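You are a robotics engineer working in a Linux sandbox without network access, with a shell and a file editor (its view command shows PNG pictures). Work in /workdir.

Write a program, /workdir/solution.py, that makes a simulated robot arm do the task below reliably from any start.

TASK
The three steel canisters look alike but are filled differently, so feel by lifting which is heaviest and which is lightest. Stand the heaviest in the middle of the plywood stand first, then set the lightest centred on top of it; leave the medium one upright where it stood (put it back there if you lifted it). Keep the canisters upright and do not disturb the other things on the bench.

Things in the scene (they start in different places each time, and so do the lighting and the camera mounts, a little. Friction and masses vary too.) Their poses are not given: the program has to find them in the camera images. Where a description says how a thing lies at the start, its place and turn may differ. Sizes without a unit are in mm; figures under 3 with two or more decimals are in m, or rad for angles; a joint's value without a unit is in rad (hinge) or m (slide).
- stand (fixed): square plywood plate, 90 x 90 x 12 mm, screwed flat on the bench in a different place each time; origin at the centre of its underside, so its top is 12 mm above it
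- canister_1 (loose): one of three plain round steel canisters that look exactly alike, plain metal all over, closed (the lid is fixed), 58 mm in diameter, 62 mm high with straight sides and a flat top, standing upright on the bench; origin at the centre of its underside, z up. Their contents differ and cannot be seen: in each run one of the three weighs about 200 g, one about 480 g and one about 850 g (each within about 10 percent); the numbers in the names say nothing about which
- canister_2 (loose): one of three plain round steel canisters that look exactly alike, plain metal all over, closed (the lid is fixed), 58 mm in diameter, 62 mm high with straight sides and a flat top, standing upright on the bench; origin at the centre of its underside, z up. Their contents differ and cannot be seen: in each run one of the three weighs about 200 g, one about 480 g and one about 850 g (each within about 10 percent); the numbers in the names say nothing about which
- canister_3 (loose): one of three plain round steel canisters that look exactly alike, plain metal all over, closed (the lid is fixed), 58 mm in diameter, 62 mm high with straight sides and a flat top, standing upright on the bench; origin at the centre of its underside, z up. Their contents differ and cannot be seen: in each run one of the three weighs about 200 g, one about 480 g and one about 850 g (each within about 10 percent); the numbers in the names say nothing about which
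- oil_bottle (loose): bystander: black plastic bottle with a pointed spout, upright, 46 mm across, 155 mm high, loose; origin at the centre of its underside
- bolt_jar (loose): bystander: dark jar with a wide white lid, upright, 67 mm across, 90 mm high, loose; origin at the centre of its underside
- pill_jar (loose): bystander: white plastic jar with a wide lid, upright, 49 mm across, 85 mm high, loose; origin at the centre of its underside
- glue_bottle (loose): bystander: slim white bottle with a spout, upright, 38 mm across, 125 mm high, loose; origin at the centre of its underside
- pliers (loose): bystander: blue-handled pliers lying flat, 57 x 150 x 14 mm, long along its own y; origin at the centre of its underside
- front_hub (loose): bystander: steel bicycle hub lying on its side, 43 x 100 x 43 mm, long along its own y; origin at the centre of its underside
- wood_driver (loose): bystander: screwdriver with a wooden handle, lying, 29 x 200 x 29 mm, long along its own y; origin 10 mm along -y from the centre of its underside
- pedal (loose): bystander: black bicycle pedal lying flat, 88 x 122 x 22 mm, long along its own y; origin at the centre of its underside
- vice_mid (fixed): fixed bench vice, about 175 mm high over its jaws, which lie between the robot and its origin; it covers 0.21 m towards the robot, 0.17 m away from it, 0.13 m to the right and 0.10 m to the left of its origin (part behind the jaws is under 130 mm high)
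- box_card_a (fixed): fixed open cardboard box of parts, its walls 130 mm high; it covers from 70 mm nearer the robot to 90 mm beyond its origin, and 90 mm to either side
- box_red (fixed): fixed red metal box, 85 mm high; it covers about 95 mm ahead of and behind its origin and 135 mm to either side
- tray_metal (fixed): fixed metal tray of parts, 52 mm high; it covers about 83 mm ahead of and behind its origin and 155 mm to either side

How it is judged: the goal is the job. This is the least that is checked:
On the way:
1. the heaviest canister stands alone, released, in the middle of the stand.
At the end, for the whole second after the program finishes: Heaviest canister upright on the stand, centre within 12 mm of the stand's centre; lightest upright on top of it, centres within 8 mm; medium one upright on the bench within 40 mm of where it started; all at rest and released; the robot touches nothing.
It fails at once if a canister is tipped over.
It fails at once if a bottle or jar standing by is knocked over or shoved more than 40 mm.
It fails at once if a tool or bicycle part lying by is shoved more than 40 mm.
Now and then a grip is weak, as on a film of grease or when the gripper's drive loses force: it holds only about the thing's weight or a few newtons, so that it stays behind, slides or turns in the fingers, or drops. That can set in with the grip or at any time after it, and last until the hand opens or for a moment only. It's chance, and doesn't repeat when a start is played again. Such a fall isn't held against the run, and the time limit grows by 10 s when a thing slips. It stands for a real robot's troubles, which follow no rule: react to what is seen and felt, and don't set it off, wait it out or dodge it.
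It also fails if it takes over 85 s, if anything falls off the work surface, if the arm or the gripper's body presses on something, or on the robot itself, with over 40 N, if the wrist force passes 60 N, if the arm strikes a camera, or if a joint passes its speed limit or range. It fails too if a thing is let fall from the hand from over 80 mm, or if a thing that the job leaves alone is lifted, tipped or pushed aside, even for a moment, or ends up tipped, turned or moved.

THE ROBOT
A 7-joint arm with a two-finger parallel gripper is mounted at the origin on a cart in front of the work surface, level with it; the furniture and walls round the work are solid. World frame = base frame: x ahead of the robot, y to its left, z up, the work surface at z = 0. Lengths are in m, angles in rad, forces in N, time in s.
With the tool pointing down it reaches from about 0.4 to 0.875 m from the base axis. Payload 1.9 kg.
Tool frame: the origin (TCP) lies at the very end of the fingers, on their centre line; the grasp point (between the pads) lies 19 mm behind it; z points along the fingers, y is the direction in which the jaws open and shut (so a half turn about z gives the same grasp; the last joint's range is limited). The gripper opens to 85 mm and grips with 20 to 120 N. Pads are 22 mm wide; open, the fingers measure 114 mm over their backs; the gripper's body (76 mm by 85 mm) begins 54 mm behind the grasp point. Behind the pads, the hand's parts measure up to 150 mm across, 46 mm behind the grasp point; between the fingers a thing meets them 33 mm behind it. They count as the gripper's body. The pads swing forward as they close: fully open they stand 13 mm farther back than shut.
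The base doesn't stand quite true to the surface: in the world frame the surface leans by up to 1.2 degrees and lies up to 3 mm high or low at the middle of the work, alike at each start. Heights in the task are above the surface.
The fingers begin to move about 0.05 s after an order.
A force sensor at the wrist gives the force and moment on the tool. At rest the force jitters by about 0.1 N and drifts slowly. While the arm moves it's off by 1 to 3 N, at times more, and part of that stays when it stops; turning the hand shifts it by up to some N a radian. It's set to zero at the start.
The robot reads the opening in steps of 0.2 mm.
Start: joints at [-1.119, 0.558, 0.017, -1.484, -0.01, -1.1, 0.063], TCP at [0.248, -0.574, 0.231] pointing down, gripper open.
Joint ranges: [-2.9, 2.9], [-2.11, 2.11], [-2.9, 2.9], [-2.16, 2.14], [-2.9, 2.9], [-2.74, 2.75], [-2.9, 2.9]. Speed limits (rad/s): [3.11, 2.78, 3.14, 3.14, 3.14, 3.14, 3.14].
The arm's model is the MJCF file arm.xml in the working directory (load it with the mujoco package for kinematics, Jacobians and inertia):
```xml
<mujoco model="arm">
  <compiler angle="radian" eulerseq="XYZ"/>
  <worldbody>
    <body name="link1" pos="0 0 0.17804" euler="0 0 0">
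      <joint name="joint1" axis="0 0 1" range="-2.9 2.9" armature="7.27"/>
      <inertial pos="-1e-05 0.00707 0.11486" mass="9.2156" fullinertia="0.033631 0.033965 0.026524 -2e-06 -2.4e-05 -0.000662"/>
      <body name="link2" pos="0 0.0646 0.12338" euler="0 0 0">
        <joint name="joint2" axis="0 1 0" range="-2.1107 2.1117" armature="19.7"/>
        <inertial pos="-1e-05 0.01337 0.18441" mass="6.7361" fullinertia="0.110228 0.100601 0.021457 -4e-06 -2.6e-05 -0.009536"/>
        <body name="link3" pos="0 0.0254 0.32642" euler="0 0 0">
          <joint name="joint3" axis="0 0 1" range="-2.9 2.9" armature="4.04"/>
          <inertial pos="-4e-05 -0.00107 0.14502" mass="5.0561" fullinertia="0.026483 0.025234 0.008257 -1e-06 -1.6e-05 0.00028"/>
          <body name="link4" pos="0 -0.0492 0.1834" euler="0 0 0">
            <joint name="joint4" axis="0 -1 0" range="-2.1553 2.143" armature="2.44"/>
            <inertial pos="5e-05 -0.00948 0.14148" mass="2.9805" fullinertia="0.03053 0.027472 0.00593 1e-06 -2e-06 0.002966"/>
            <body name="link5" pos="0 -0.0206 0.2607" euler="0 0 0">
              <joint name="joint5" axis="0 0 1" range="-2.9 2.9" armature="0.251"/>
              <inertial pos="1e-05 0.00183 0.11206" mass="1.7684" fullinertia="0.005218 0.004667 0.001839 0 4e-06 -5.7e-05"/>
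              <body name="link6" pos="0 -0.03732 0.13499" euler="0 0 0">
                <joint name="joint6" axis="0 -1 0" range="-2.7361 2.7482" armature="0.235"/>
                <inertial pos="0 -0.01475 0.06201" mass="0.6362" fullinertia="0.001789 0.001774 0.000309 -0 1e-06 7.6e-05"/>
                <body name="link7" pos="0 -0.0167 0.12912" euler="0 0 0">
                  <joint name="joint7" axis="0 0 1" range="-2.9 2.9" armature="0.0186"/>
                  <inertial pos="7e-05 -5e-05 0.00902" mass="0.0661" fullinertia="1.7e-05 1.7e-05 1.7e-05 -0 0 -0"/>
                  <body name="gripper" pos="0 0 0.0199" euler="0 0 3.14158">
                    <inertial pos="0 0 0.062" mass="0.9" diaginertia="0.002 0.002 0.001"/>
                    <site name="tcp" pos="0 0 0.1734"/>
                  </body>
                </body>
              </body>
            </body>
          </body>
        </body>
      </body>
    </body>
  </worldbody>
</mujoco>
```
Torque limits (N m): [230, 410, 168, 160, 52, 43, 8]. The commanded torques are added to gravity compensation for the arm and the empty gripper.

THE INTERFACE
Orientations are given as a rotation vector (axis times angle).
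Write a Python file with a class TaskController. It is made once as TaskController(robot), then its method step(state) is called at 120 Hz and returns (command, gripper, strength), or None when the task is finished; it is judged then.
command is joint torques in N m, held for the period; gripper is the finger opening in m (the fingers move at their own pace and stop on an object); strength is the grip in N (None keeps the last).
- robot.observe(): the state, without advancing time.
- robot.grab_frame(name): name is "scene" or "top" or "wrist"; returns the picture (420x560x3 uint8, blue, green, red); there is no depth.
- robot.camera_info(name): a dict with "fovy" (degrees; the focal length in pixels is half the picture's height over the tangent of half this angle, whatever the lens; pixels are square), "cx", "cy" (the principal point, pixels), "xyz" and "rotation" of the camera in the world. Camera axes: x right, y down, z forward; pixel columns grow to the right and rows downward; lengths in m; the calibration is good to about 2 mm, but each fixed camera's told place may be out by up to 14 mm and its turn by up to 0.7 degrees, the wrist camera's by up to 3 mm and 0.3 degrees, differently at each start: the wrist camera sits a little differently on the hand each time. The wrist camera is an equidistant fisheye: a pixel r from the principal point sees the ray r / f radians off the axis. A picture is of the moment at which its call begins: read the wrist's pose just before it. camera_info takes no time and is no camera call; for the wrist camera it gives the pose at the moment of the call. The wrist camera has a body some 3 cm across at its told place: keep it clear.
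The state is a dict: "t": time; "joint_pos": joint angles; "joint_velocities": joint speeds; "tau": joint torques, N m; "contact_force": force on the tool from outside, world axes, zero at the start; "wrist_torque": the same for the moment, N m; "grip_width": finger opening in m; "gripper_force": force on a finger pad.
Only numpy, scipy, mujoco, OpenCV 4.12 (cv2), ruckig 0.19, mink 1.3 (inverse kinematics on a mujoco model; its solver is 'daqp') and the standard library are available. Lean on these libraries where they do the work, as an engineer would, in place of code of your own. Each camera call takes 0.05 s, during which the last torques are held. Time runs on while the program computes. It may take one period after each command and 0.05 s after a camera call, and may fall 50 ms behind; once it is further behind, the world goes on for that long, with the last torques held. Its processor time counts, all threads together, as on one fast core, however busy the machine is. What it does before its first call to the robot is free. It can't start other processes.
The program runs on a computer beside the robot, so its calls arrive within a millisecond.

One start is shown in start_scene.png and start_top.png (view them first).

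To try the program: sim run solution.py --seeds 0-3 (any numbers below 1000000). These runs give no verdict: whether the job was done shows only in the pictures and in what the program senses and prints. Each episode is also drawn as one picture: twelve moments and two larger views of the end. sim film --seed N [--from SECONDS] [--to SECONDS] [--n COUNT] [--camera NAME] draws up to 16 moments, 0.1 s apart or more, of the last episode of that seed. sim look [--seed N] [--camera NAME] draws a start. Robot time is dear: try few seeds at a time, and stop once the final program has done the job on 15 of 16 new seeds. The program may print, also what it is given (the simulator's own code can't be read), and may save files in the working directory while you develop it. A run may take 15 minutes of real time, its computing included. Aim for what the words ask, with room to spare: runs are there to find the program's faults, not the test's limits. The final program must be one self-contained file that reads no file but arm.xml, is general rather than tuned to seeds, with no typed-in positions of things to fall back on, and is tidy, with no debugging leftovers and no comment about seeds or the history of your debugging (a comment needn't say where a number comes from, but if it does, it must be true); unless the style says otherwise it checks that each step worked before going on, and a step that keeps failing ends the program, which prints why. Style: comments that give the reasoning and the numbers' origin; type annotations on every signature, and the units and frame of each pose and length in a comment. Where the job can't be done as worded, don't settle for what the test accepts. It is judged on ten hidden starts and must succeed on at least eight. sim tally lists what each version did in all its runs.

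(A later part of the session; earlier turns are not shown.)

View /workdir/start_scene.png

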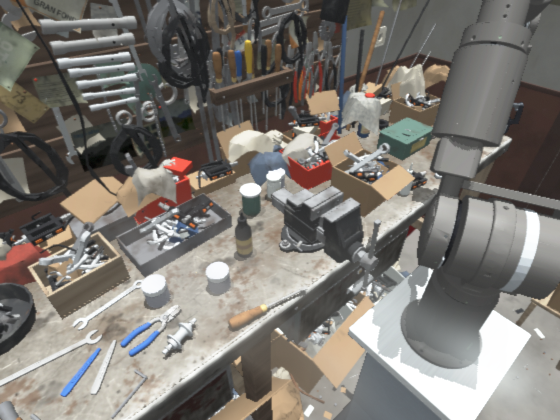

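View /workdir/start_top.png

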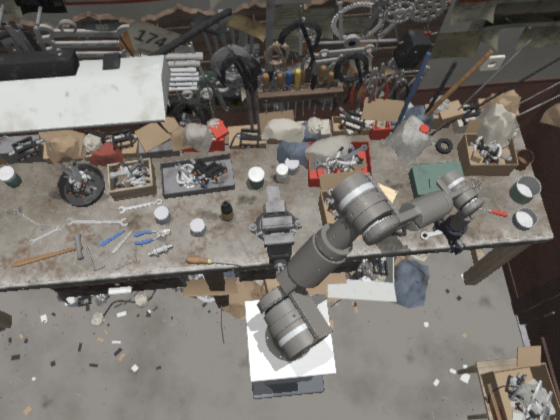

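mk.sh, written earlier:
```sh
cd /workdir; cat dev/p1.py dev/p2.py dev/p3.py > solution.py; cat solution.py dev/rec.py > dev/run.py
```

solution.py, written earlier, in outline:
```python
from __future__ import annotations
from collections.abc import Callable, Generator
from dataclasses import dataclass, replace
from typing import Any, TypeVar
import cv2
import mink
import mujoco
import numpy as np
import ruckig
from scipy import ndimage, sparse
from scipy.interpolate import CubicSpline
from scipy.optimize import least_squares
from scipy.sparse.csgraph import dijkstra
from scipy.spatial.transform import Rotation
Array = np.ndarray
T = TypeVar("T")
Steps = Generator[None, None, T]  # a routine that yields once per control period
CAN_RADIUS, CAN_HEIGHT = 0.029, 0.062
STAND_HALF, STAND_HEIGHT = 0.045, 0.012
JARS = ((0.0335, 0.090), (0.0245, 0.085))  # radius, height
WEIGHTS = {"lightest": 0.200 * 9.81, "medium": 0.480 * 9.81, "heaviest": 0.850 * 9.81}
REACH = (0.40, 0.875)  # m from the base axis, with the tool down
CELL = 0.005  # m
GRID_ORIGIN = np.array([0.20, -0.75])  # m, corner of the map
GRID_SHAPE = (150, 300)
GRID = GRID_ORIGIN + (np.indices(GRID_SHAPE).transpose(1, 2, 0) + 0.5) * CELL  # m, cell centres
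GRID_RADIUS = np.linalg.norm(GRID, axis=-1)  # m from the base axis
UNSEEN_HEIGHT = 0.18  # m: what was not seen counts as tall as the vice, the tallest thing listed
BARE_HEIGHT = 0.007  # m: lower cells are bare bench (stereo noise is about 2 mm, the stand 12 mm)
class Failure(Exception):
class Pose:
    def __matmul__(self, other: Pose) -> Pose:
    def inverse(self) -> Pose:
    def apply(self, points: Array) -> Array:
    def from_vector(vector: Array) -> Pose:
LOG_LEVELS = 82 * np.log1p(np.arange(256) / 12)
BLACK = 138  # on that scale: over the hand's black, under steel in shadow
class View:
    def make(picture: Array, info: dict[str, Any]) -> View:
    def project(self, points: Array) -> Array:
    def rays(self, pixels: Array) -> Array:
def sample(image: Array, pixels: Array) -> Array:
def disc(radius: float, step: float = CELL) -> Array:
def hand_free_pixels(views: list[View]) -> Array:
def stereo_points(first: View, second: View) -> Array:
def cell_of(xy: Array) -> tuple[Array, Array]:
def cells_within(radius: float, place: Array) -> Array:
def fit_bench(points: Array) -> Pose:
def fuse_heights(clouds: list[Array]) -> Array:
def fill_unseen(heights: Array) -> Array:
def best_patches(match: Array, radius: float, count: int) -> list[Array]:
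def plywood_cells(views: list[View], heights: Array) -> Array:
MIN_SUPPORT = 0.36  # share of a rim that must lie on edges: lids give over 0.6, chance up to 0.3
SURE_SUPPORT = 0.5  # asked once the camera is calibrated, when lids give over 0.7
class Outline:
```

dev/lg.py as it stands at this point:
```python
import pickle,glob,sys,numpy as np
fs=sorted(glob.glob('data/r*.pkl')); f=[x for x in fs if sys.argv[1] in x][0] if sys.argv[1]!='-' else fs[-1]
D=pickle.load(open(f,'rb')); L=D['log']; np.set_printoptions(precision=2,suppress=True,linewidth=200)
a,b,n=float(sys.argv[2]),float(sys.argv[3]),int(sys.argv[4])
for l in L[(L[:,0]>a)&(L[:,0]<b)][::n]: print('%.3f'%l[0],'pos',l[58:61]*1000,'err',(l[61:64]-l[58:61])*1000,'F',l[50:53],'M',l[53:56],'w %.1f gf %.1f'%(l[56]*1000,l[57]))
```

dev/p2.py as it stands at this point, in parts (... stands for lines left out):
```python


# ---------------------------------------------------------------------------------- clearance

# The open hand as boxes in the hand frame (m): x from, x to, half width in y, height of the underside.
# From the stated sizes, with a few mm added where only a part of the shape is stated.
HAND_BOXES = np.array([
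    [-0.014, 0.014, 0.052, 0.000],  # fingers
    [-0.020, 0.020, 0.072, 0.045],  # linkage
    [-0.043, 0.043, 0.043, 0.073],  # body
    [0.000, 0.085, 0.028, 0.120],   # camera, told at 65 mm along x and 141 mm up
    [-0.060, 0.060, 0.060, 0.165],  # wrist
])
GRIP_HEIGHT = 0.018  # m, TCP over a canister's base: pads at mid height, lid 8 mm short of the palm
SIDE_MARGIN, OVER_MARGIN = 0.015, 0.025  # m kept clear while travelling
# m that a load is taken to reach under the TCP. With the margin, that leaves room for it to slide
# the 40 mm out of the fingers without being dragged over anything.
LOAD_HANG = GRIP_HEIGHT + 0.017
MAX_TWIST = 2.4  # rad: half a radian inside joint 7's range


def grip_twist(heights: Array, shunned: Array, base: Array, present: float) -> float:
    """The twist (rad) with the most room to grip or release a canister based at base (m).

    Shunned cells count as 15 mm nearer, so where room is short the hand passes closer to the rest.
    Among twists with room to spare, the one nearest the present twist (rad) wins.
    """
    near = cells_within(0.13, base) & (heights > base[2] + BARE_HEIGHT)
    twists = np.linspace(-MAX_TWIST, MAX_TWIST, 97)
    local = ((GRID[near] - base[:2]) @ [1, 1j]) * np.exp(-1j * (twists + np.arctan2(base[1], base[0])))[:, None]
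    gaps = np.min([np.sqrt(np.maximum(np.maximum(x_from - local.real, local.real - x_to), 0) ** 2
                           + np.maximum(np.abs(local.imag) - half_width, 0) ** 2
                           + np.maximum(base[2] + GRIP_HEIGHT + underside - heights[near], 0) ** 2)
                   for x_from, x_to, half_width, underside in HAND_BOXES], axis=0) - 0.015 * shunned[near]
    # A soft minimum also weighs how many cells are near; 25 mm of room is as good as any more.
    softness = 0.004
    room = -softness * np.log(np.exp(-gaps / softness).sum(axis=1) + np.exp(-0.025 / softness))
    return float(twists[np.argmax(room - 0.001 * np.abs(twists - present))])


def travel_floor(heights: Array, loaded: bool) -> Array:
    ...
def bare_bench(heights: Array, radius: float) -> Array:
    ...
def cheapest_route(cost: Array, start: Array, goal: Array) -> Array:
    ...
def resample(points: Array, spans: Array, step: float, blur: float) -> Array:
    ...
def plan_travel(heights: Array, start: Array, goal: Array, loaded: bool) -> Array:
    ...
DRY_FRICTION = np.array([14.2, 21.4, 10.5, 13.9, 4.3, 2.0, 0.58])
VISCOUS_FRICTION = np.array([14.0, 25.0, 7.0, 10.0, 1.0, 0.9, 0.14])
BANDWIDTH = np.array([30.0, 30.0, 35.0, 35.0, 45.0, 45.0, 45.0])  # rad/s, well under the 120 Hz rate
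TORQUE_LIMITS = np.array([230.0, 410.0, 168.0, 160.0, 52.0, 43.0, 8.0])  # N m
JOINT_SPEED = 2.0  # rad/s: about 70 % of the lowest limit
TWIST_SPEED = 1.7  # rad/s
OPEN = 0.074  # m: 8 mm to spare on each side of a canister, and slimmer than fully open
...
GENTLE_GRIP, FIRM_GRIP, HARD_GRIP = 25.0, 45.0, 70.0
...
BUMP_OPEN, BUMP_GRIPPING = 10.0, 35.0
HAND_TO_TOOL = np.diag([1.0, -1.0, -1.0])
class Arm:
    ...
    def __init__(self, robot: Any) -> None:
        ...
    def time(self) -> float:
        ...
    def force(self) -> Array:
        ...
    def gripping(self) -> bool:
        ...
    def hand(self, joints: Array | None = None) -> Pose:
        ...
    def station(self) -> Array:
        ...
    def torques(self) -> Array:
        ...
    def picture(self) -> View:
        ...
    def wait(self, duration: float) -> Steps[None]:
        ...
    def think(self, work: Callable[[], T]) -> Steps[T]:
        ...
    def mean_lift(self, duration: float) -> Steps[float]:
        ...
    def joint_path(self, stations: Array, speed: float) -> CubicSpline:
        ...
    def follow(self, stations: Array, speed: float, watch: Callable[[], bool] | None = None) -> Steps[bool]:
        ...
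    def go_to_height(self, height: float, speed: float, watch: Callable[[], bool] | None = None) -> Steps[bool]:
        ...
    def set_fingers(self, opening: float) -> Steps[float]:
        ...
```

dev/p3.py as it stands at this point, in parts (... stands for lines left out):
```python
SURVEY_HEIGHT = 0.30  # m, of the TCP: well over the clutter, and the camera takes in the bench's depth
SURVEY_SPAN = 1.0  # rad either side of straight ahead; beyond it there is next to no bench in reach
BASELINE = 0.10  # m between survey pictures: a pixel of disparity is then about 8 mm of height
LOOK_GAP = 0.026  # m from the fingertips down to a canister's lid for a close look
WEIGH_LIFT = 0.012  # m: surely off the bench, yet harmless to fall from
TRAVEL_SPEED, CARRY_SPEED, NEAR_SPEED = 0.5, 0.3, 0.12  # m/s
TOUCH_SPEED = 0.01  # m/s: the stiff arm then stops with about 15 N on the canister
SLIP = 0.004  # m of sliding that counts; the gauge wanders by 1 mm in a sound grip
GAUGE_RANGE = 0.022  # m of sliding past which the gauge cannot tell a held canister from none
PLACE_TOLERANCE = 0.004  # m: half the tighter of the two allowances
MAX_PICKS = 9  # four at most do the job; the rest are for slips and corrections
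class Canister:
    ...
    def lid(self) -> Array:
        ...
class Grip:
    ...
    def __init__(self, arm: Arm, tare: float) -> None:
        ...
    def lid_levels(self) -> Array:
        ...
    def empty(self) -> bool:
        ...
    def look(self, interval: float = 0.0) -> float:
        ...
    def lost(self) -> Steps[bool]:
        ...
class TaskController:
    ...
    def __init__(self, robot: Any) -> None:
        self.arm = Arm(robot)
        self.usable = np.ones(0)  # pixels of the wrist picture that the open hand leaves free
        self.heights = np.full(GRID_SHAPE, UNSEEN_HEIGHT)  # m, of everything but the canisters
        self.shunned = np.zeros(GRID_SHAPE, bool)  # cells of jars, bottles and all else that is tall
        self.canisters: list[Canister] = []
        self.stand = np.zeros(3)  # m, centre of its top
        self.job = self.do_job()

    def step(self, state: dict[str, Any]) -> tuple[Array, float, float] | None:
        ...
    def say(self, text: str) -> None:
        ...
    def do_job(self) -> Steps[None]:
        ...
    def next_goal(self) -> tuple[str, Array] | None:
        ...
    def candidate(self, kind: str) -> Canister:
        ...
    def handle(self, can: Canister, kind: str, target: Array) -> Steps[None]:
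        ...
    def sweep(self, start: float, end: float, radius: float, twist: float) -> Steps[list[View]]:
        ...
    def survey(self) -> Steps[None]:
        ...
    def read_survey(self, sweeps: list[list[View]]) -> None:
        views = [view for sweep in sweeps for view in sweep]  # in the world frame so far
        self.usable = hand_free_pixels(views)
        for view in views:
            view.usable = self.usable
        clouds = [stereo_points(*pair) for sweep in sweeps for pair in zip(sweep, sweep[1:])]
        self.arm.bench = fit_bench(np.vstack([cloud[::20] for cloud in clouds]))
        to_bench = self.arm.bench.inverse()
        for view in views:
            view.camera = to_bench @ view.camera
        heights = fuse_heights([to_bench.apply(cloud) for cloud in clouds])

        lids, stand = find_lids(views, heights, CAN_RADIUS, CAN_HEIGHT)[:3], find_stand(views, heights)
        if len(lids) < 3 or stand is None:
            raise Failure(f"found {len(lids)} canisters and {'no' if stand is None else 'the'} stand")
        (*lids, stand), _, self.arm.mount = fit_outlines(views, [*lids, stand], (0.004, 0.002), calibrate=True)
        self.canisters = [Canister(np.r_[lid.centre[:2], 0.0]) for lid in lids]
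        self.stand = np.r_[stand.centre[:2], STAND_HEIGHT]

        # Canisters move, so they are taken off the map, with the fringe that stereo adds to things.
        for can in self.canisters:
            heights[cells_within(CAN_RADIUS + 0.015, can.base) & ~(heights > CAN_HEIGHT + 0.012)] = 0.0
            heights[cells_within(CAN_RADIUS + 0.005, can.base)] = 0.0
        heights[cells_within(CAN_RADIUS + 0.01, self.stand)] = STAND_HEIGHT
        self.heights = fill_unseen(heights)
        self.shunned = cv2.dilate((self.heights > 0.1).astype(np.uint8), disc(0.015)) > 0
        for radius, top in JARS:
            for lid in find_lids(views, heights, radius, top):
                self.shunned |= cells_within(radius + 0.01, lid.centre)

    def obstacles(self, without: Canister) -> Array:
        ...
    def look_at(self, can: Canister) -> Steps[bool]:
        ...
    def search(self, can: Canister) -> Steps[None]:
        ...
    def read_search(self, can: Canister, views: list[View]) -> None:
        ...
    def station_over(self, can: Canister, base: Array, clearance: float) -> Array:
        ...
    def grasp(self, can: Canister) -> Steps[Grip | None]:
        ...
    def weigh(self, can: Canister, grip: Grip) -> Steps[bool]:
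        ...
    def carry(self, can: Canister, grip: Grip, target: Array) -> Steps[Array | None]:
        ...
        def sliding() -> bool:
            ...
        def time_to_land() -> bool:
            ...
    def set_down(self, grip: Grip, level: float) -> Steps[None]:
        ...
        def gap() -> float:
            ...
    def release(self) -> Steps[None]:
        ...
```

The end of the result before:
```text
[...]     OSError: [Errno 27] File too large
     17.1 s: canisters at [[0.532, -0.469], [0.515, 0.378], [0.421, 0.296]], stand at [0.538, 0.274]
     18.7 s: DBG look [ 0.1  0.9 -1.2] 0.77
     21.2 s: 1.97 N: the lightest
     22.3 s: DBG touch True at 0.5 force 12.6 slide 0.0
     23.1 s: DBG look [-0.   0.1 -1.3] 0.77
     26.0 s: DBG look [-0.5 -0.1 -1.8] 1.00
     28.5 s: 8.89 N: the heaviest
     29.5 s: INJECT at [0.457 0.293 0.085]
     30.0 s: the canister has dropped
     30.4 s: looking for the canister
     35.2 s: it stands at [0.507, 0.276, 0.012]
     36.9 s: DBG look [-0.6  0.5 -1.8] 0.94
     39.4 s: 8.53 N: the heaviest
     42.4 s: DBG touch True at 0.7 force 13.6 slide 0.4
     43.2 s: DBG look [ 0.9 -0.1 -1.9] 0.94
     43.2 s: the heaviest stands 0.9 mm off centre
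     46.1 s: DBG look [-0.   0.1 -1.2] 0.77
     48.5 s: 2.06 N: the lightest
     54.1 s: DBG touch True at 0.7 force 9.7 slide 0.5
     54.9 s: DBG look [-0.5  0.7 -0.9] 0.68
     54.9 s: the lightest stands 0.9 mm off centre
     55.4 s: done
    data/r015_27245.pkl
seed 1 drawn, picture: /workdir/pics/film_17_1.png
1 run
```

```bash
cd /workdir; rm -f data/r014* data/r015*; cat > dev/cl.py <<'EOF'
import sys,pickle,glob
sys.path.insert(0,'.')
from solution import *
np.set_printoptions(precision=3,suppress=True,linewidth=200)
class R:
    def observe(s): return dict(t=0.,joint_pos=np.zeros(7))
a=Arm(R()); ims=[]
for fn in sorted(glob.glob('data/r*.pkl')):
    if fn<'data/'+sys.argv[1]: continue
    D=pickle.load(open(fn,'rb')); a.bench=Pose(*D['bench']); H=D['heights']; L=D['log']; res=[]
    im=cv2.resize(cv2.applyColorMap(np.clip((H+.02)/.22*255,0,255).astype(np.uint8),cv2.COLORMAP_TURBO)[::-1,::-1],None,fx=3,fy=3,interpolation=0)
    px=lambda p:(int(900-(p[1]-GRID_ORIGIN[1])/CELL*3),int(450-(p[0]-GRID_ORIGIN[0])/CELL*3))
    for l in L[L[:,0]>D['said'][0][0]][::6]:
        h=a.hand(l[1:8]); near=cells_within(.14,h.pos)&(H>.016)
        cv2.circle(im,px(h.pos),2 if l[56]<.06 else 0,(255,255,255),-1)
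        if not near.any(): continue
        P=h.inverse().apply(np.c_[GRID[near],H[near]])
        g=np.array([np.sqrt(np.maximum(np.maximum(x0-P[:,0],P[:,0]-x1),0)**2+np.maximum(abs(P[:,1])-w,0)**2+np.maximum(u-P[:,2],0)**2) for x0,x1,w,u in HAND_BOXES])
        b,k=np.unravel_index(g.argmin(),g.shape); res.append((g.min(),l[0],b,*GRID[near][k],H[near][k],h.pos[2]))
        if g.min()<.015:
            cv2.circle(im,px(GRID[near][k]),4,(255,0,255),1)
            if h.pos[2]<.035:
              for x0,x1,w,u in HAND_BOXES[:4]: cv2.polylines(im,[np.array([px(p) for p in h.apply(np.array([[x0,-w,0],[x1,-w,0],[x1,w,0],[x0,w,0]]))])],True,(0,0,0),1)
    res=np.array(res); print(fn)
    while len(res) and res[:,0].min()<.016:
        r=res[res[:,0].argmin()]; print('   gap %.0f t %.1f box %d at'%(r[0]*1000,r[1],r[2]),r[3:]); res=res[abs(res[:,1]-r[1])>3]
    cv2.putText(im,fn[5:9],(5,25),0,.8,(255,255,255),2); ims.append(im)
ims+=[ims[0]*0]*(len(ims)%2); cv2.imwrite('m.png',np.vstack([np.hstack(ims[i:i+2]) for i in range(0,len(ims),2)]))
EOF
rm data/r013*; OMP_NUM_THREADS=1 python3 dev/cl.py r005; wc -l solution.py
```

View /workdir/m.png

View /workdir/pics/film_17_1.png

```text
data/r005_10359.pkl
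   gap 8 t 14.6 box 2 at [ 0.468 -0.378  0.104  0.029]
   gap 13 t 25.1 box 1 at [0.633 0.233 0.075 0.018]
data/r006_14989.pkl
data/r007_15141.pkl
   gap 0 t 13.8 box 1 at [ 0.603 -0.412  0.077  0.03 ]
   gap 0 t 16.9 box 1 at [ 0.598 -0.412  0.071  0.018]
   gap 0 t 31.6 box 1 at [ 0.603 -0.412  0.077  0.03 ]
   gap 9 t 21.0 box 2 at [ 0.738 -0.078  0.083  0.018]
data/r008_15822.pkl
   gap 2 t 21.8 box 1 at [ 0.598 -0.012  0.071  0.025]
   gap 8 t 27.6 box 0 at [0.693 0.157 0.026 0.018]
data/r009_19320.pkl
data/r010_19326.pkl
data/r011_19453.pkl
   gap 0 t 21.0 box 1 at [0.593 0.018 0.087 0.022]
data/r012_19469.pkl
   gap 15 t 39.3 box 2 at [0.588 0.027 0.088 0.03 ]
1059 solution.py
```

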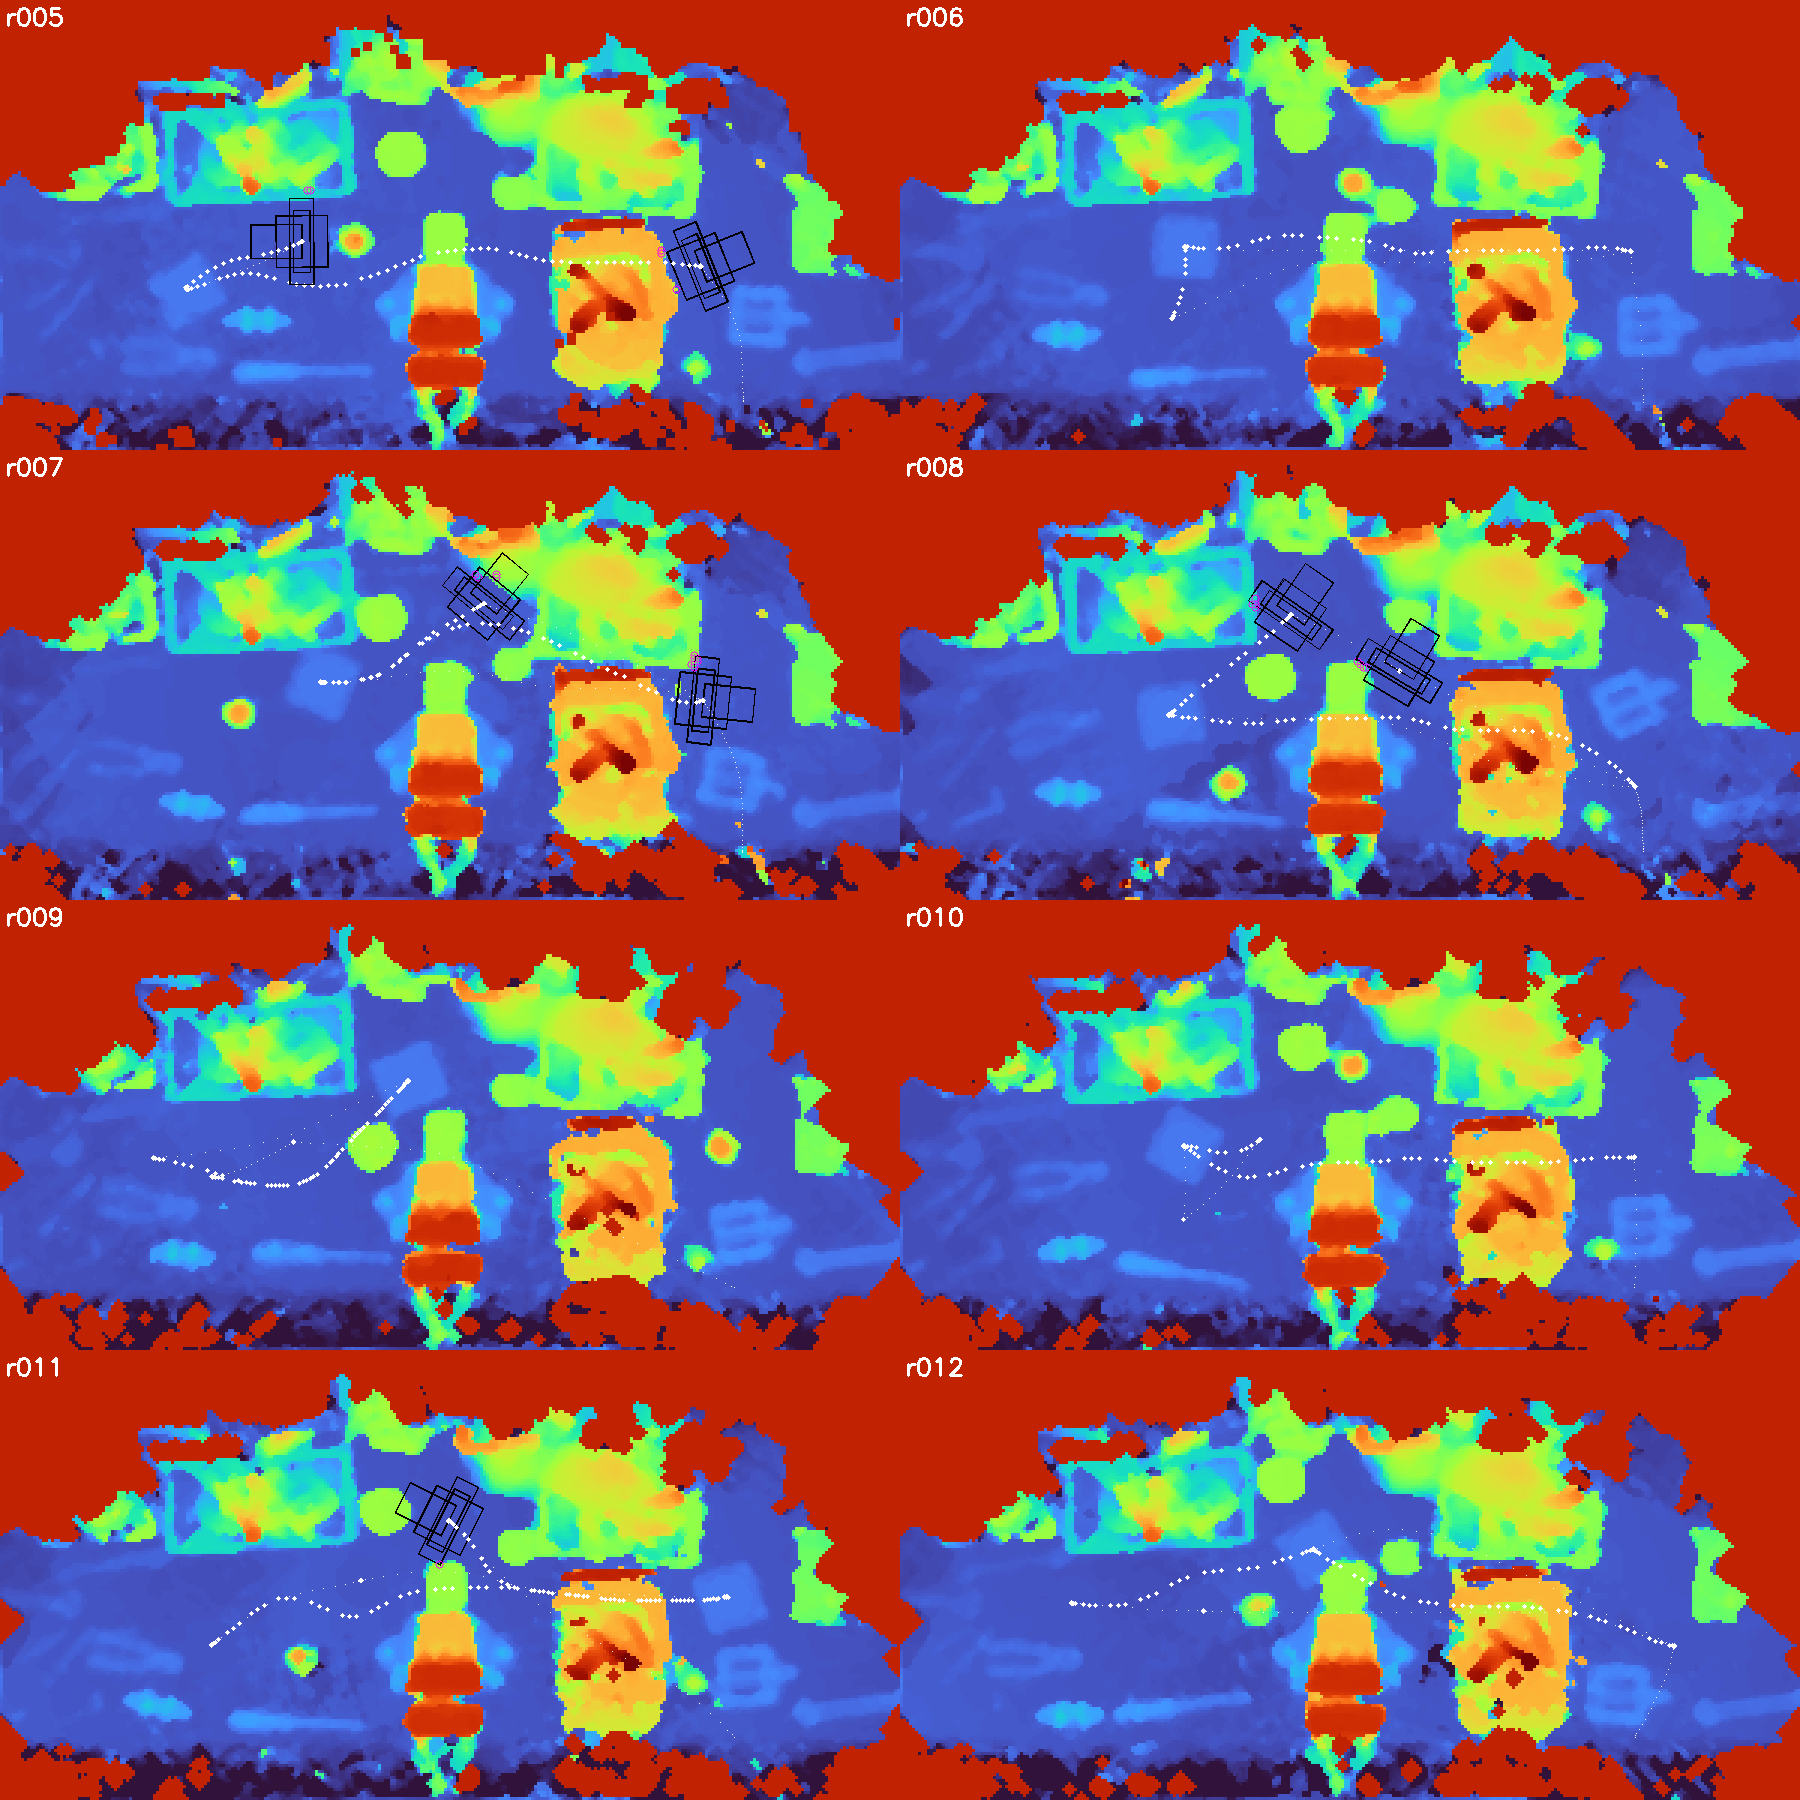

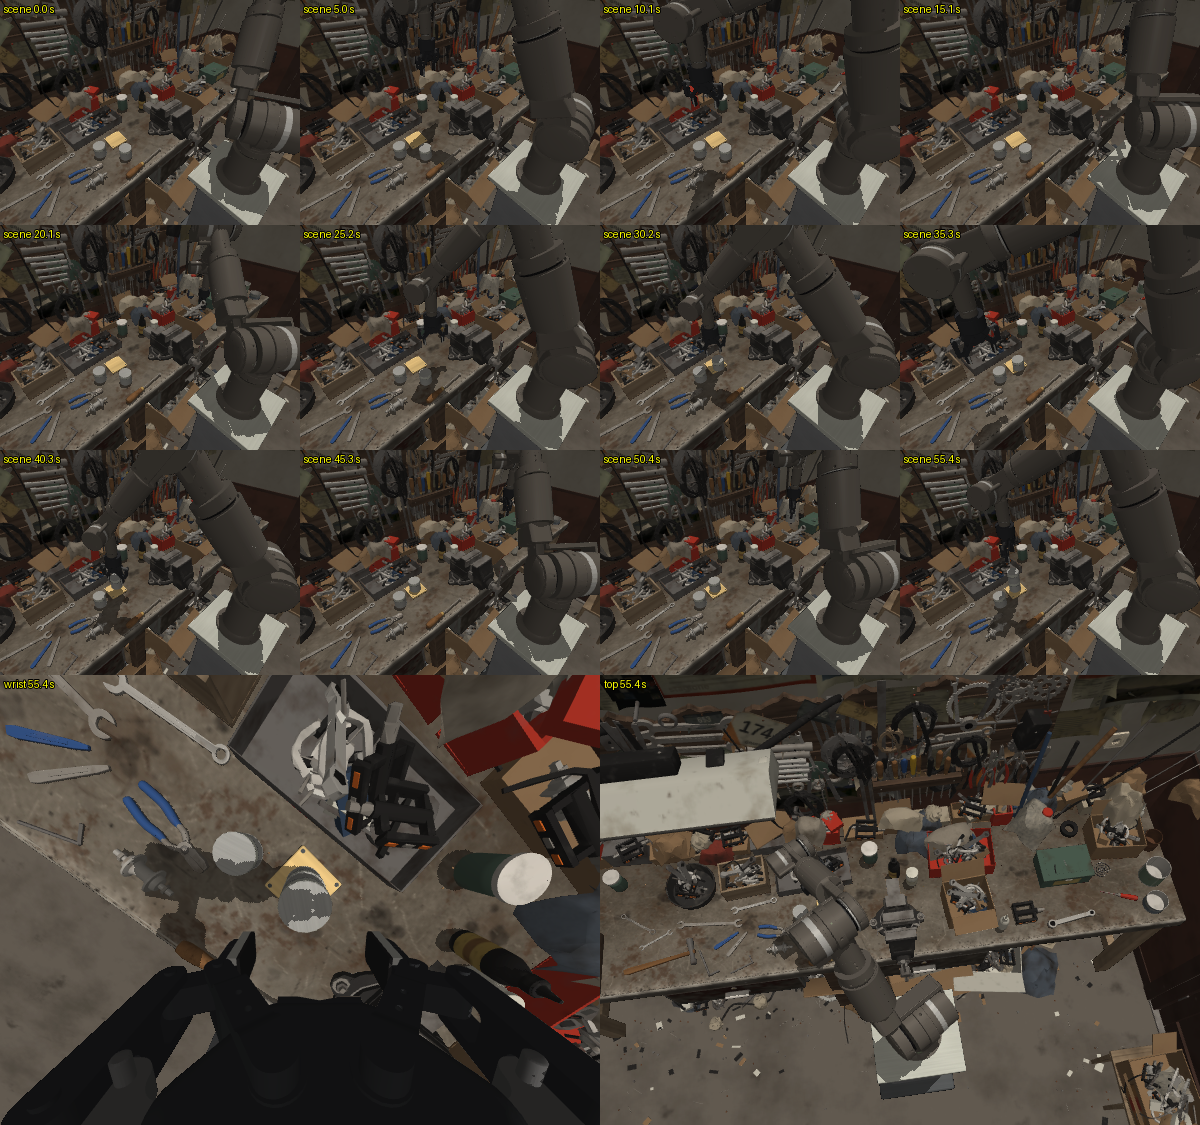

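```bash
cd /workdir; python3 - <<'EOF'
def sub(f,a,b):
    s=open(f).read(); assert a in s,(f,a); open(f,'w').write(s.replace(a,b))
p1,p2,p3='dev/p1.py','dev/p2.py','dev/p3.py'
s=open(p2).read(); a=s.index("# The open hand as boxes"); b=s.index("GRIP_HEIGHT =")
s=s[:a]+'''# The hand, opened to OPEN, as boxes in the hand frame (m): x from, x to, half width in y, height of
# the underside. The stated sizes where there are any, the rest estimated for this type of gripper.
HAND_BOXES = np.array([
    [-0.013, 0.013, 0.052, 0.000],  # fingers
    [-0.020, 0.020, 0.055, 0.045],  # inner links
    [-0.015, 0.015, 0.071, 0.050],  # outer links
    [-0.040, 0.040, 0.032, 0.073],  # body, which is rounded: this box and the next
    [-0.030, 0.030, 0.043, 0.073],
    [0.000, 0.085, 0.028, 0.120],   # camera, told at 65 mm along x and 141 mm up
    [-0.060, 0.060, 0.060, 0.165],  # wrist
])
'''+s[b:]
s=s.replace("Shunned cells count as 15 mm nearer, so where room is short the hand passes closer to the rest.","Cells of loose things count as 6 mm nearer, since the lightest touch would move them.")
s=s.replace("- 0.015 * shunned[near]","- 0.006 * shunned[near]").replace("softness = 0.004","softness = 0.002").replace("shunned","loose")
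open(p2,'w').write(s)
sub(p3,"        self.shunned = cv2.dilate((self.heights > 0.1).astype(np.uint8), disc(0.015)) > 0\n",'''        # Bottles are what is taller than the jars and no wider than they are.
        blobs, _ = ndimage.label(self.heights > 0.1)
        bottles = (blobs > 0) & (np.bincount(blobs.ravel())[blobs] < disc(JARS[0][0]).sum())
        self.shunned = cv2.dilate(bottles.astype(np.uint8), disc(0.02)) > 0
''')
sub(p3,"cells of jars, bottles and all else that is tall","cells of the jars and bottles")
sub(p3,"shunned","loose")
sub('dev/rec.py',"im=im,q=","im=cv2.imencode('.png',im)[1],q=")
EOF
sh dev/mk.sh; cat > dev/t7.py <<'EOF'
import sys,pickle,glob
sys.path.insert(0,'.')
from solution import *
np.set_printoptions(precision=3,suppress=True,linewidth=200)
class R:
    def observe(s): return dict(t=0.,joint_pos=np.zeros(7))
ims=[]
for fn in sorted(glob.glob('data/r*.pkl')):
    if fn<'data/'+sys.argv[1]: continue
    D=pickle.load(open(fn,'rb')); F=[f for f in D['frames'] if f['t']<D['said'][0][0]]
    V=[View.make(f['im'] if f['im'].ndim==3 else cv2.imdecode(f['im'],1),f['ci']) for f in F]; k=np.argmax([abs(f['q'][6])>1 for f in F])
    c=TaskController(R()); c.read_survey([V[:k],V[k:]]); H=c.heights
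    im=cv2.applyColorMap(np.clip((H+.02)/.22*255,0,255).astype(np.uint8),cv2.COLORMAP_TURBO); im[c.loose]=im[c.loose]//2+127
    im=cv2.resize(im[::-1,::-1],None,fx=3,fy=3,interpolation=0)
    px=lambda p:(int(900-(p[1]-GRID_ORIGIN[1])/CELL*3),int(450-(p[0]-GRID_ORIGIN[0])/CELL*3)); out=[]
    for can in c.canisters+[Canister(c.stand)]:
        O=c.obstacles(can); worst=(1,1)
        for pres in (-1.5,0,1.5):
            tw=grip_twist(O,c.loose,can.base,pres); h=Pose.from_vector(np.r_[0,0,tw+np.arctan2(can.base[1],can.base[0]),can.base+[0,0,GRIP_HEIGHT]])
            near=cells_within(.14,h.pos)&(O>can.base[2]+.008)
            if not near.any(): continue
            P=h.inverse().apply(np.c_[GRID[near],O[near]])
            g=np.array([np.sqrt(np.maximum(np.maximum(x0-P[:,0],P[:,0]-x1),0)**2+np.maximum(abs(P[:,1])-w,0)**2+np.maximum(u-P[:,2],0)**2) for x0,x1,w,u in HAND_BOXES]).min(0)
            worst=np.minimum(worst,(g.min(),g[c.loose[near]].min(initial=.099)))
        out.append(np.round(np.array(worst)*1000).astype(int).tolist())
        for x0,x1,w,u in HAND_BOXES[[0,2,3,5]]: cv2.polylines(im,[np.array([px(p) for p in h.apply(np.array([[x0,-w,0],[x1,-w,0],[x1,w,0],[x0,w,0]]))])],True,(0,0,0),1)
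    print(fn,out); cv2.putText(im,fn[5:9],(5,25),0,.8,(255,255,255),2); ims.append(im)
ims=ims[:8]; ims+=[ims[0]*0]*(len(ims)%2); cv2.imwrite('m.png',np.vstack([np.hstack(ims[i:i+2]) for i in range(0,len(ims),2)]))
EOF
OMP_NUM_THREADS=1 python3 dev/t7.py r005
```

View /workdir/m.png

```text
data/r005_10359.pkl [[4, 10], [12, 99], [14, 19], [31, 99]]
data/r006_14989.pkl [[32, 99], [27, 99], [34, 99], [34, 99]]
data/r007_15141.pkl [[6, 99], [11, 23], [34, 40], [35, 41]]
data/r008_15822.pkl [[17, 20], [9, 15], [32, 99], [32, 56]]
data/r009_19320.pkl [[31, 37], [20, 99], [14, 99], [29, 36]]
data/r010_19326.pkl [[32, 99], [30, 99], [31, 61], [33, 99]]
data/r011_19453.pkl [[17, 19], [35, 40], [35, 66], [34, 54]]
data/r012_19469.pkl [[25, 99], [36, 99], [31, 31], [15, 36]]
```

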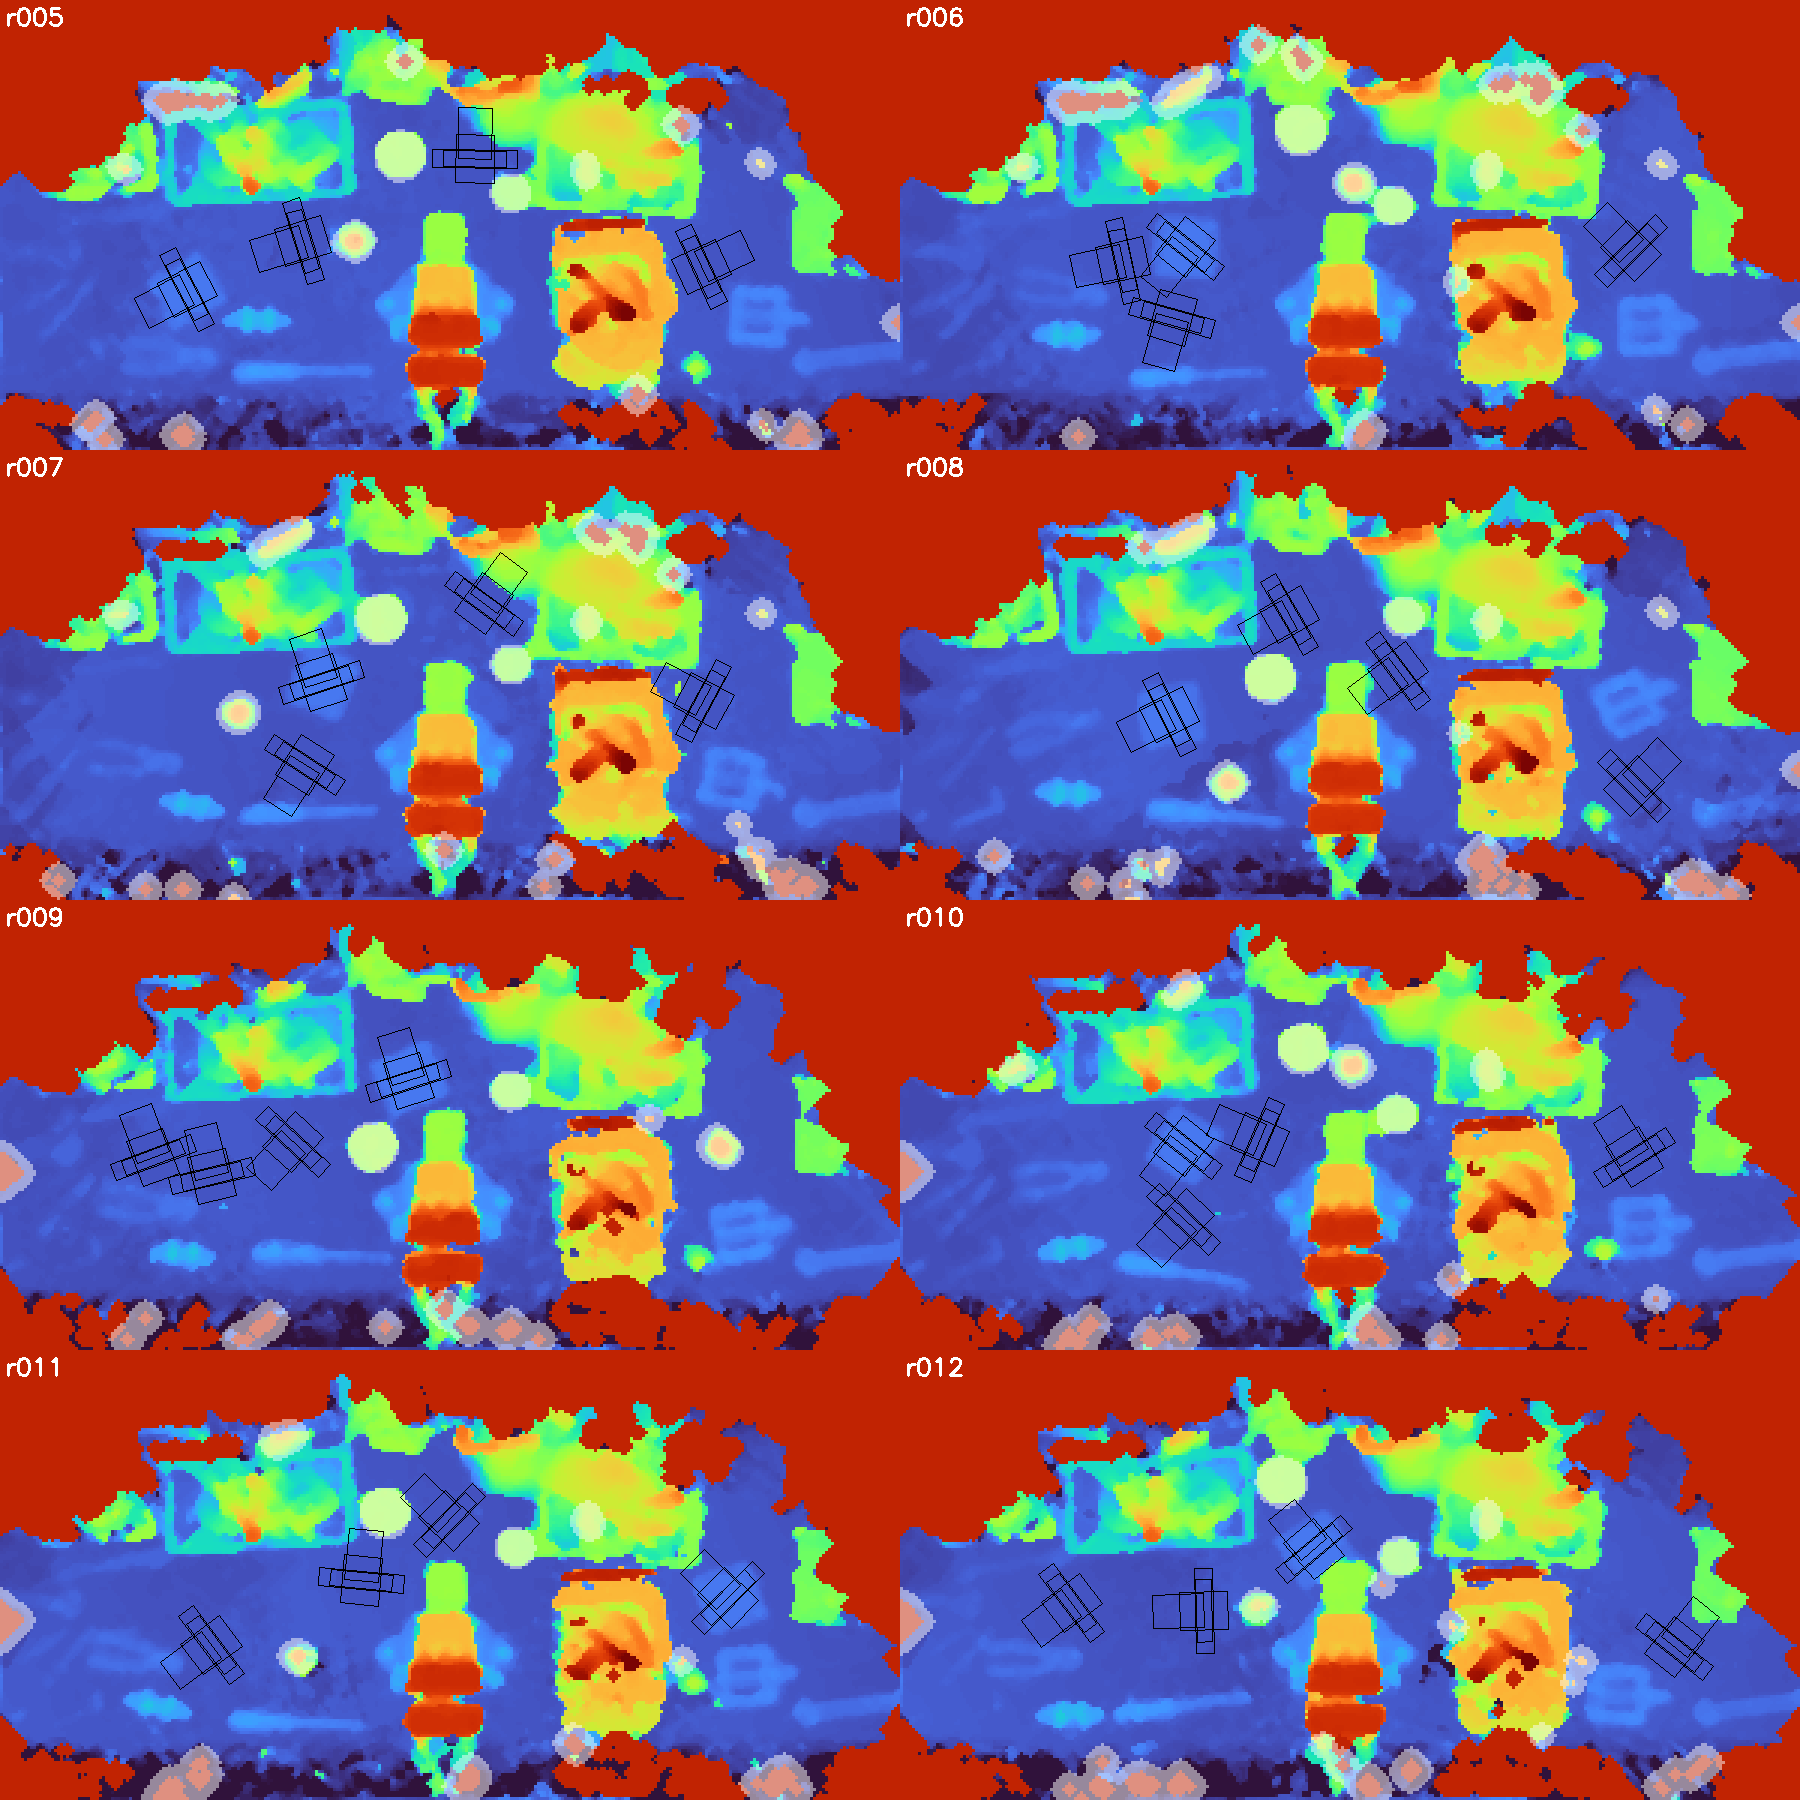

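```bash
cd /workdir; cat > dev/t8.py <<'EOF'
import sys,pickle,glob
sys.path.insert(0,'.')
from solution import *
for fn in sorted(glob.glob('data/r*.pkl'))[2:]:
    D=pickle.load(open(fn,'rb')); F=[f for f in D['frames'] if f['t']<D['said'][0][0]]; inv=Pose(*D['bench']).inverse(); H=D['heights']
    S=[];B=[]
    for f in F:
        v=View.make(f['im'],f['ci']); v.camera=inv@v.camera; hsv=cv2.cvtColor(v.colour,cv2.COLOR_BGR2HSV)
        p=v.project(D['stand'][None,None]); 
        if sample(D['usable'],p)[0,0]: S.append(sample(hsv,p)[0,0])
        p=v.project(np.dstack([GRID,H*0])); k=(sample(D['usable'],p)>0)&(abs(H)<.004); B.append(np.percentile(sample(hsv,p)[k][:,2],[50,95]))
    S=np.array(S); i,j=cell_of(np.array([.39,-.41]))
    print(fn[5:9],'stand hsv',np.median(S,0),S.min(0),S.max(0),'bench V',np.median(B,0),'glue',H[i-10:i+6,j-6:j+7].max().round(3))
EOF
OMP_NUM_THREADS=1 python3 dev/t8.py
```

```text
r005 stand hsv [ 22.  77. 239.] [ 18  62 144] [ 23  87 250] bench V [116. 166.] glue 0.093
r006 stand hsv [ 24.   67.  249.5] [ 20  48 181] [ 26  87 254] bench V [125. 168.] glue 0.094
r007 stand hsv [ 23.   62.5 244. ] [ 20  57 130] [ 23  76 247] bench V [111. 155.] glue 0.132
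r008 stand hsv [ 25.  49. 252.] [ 23  42 243] [ 26  68 254] bench V [119. 166.] glue 0.093
r009 stand hsv [ 28.  44. 251.] [ 18  23 207] [ 30  90 255] bench V [155. 216.] glue 0.096
r010 stand hsv [ 28.5  47.  247.5] [ 21  28 151] [ 30  82 254] bench V [134. 188.] glue 0.097
r011 stand hsv [ 21.   72.  236.5] [ 21  69 233] [ 22  75 239] bench V [118.   176.25] glue 0.096
r012 stand hsv [ 24.   60.  249.5] [19  8 74] [ 51  82 254] bench V [135. 184.] glue 0.018
```

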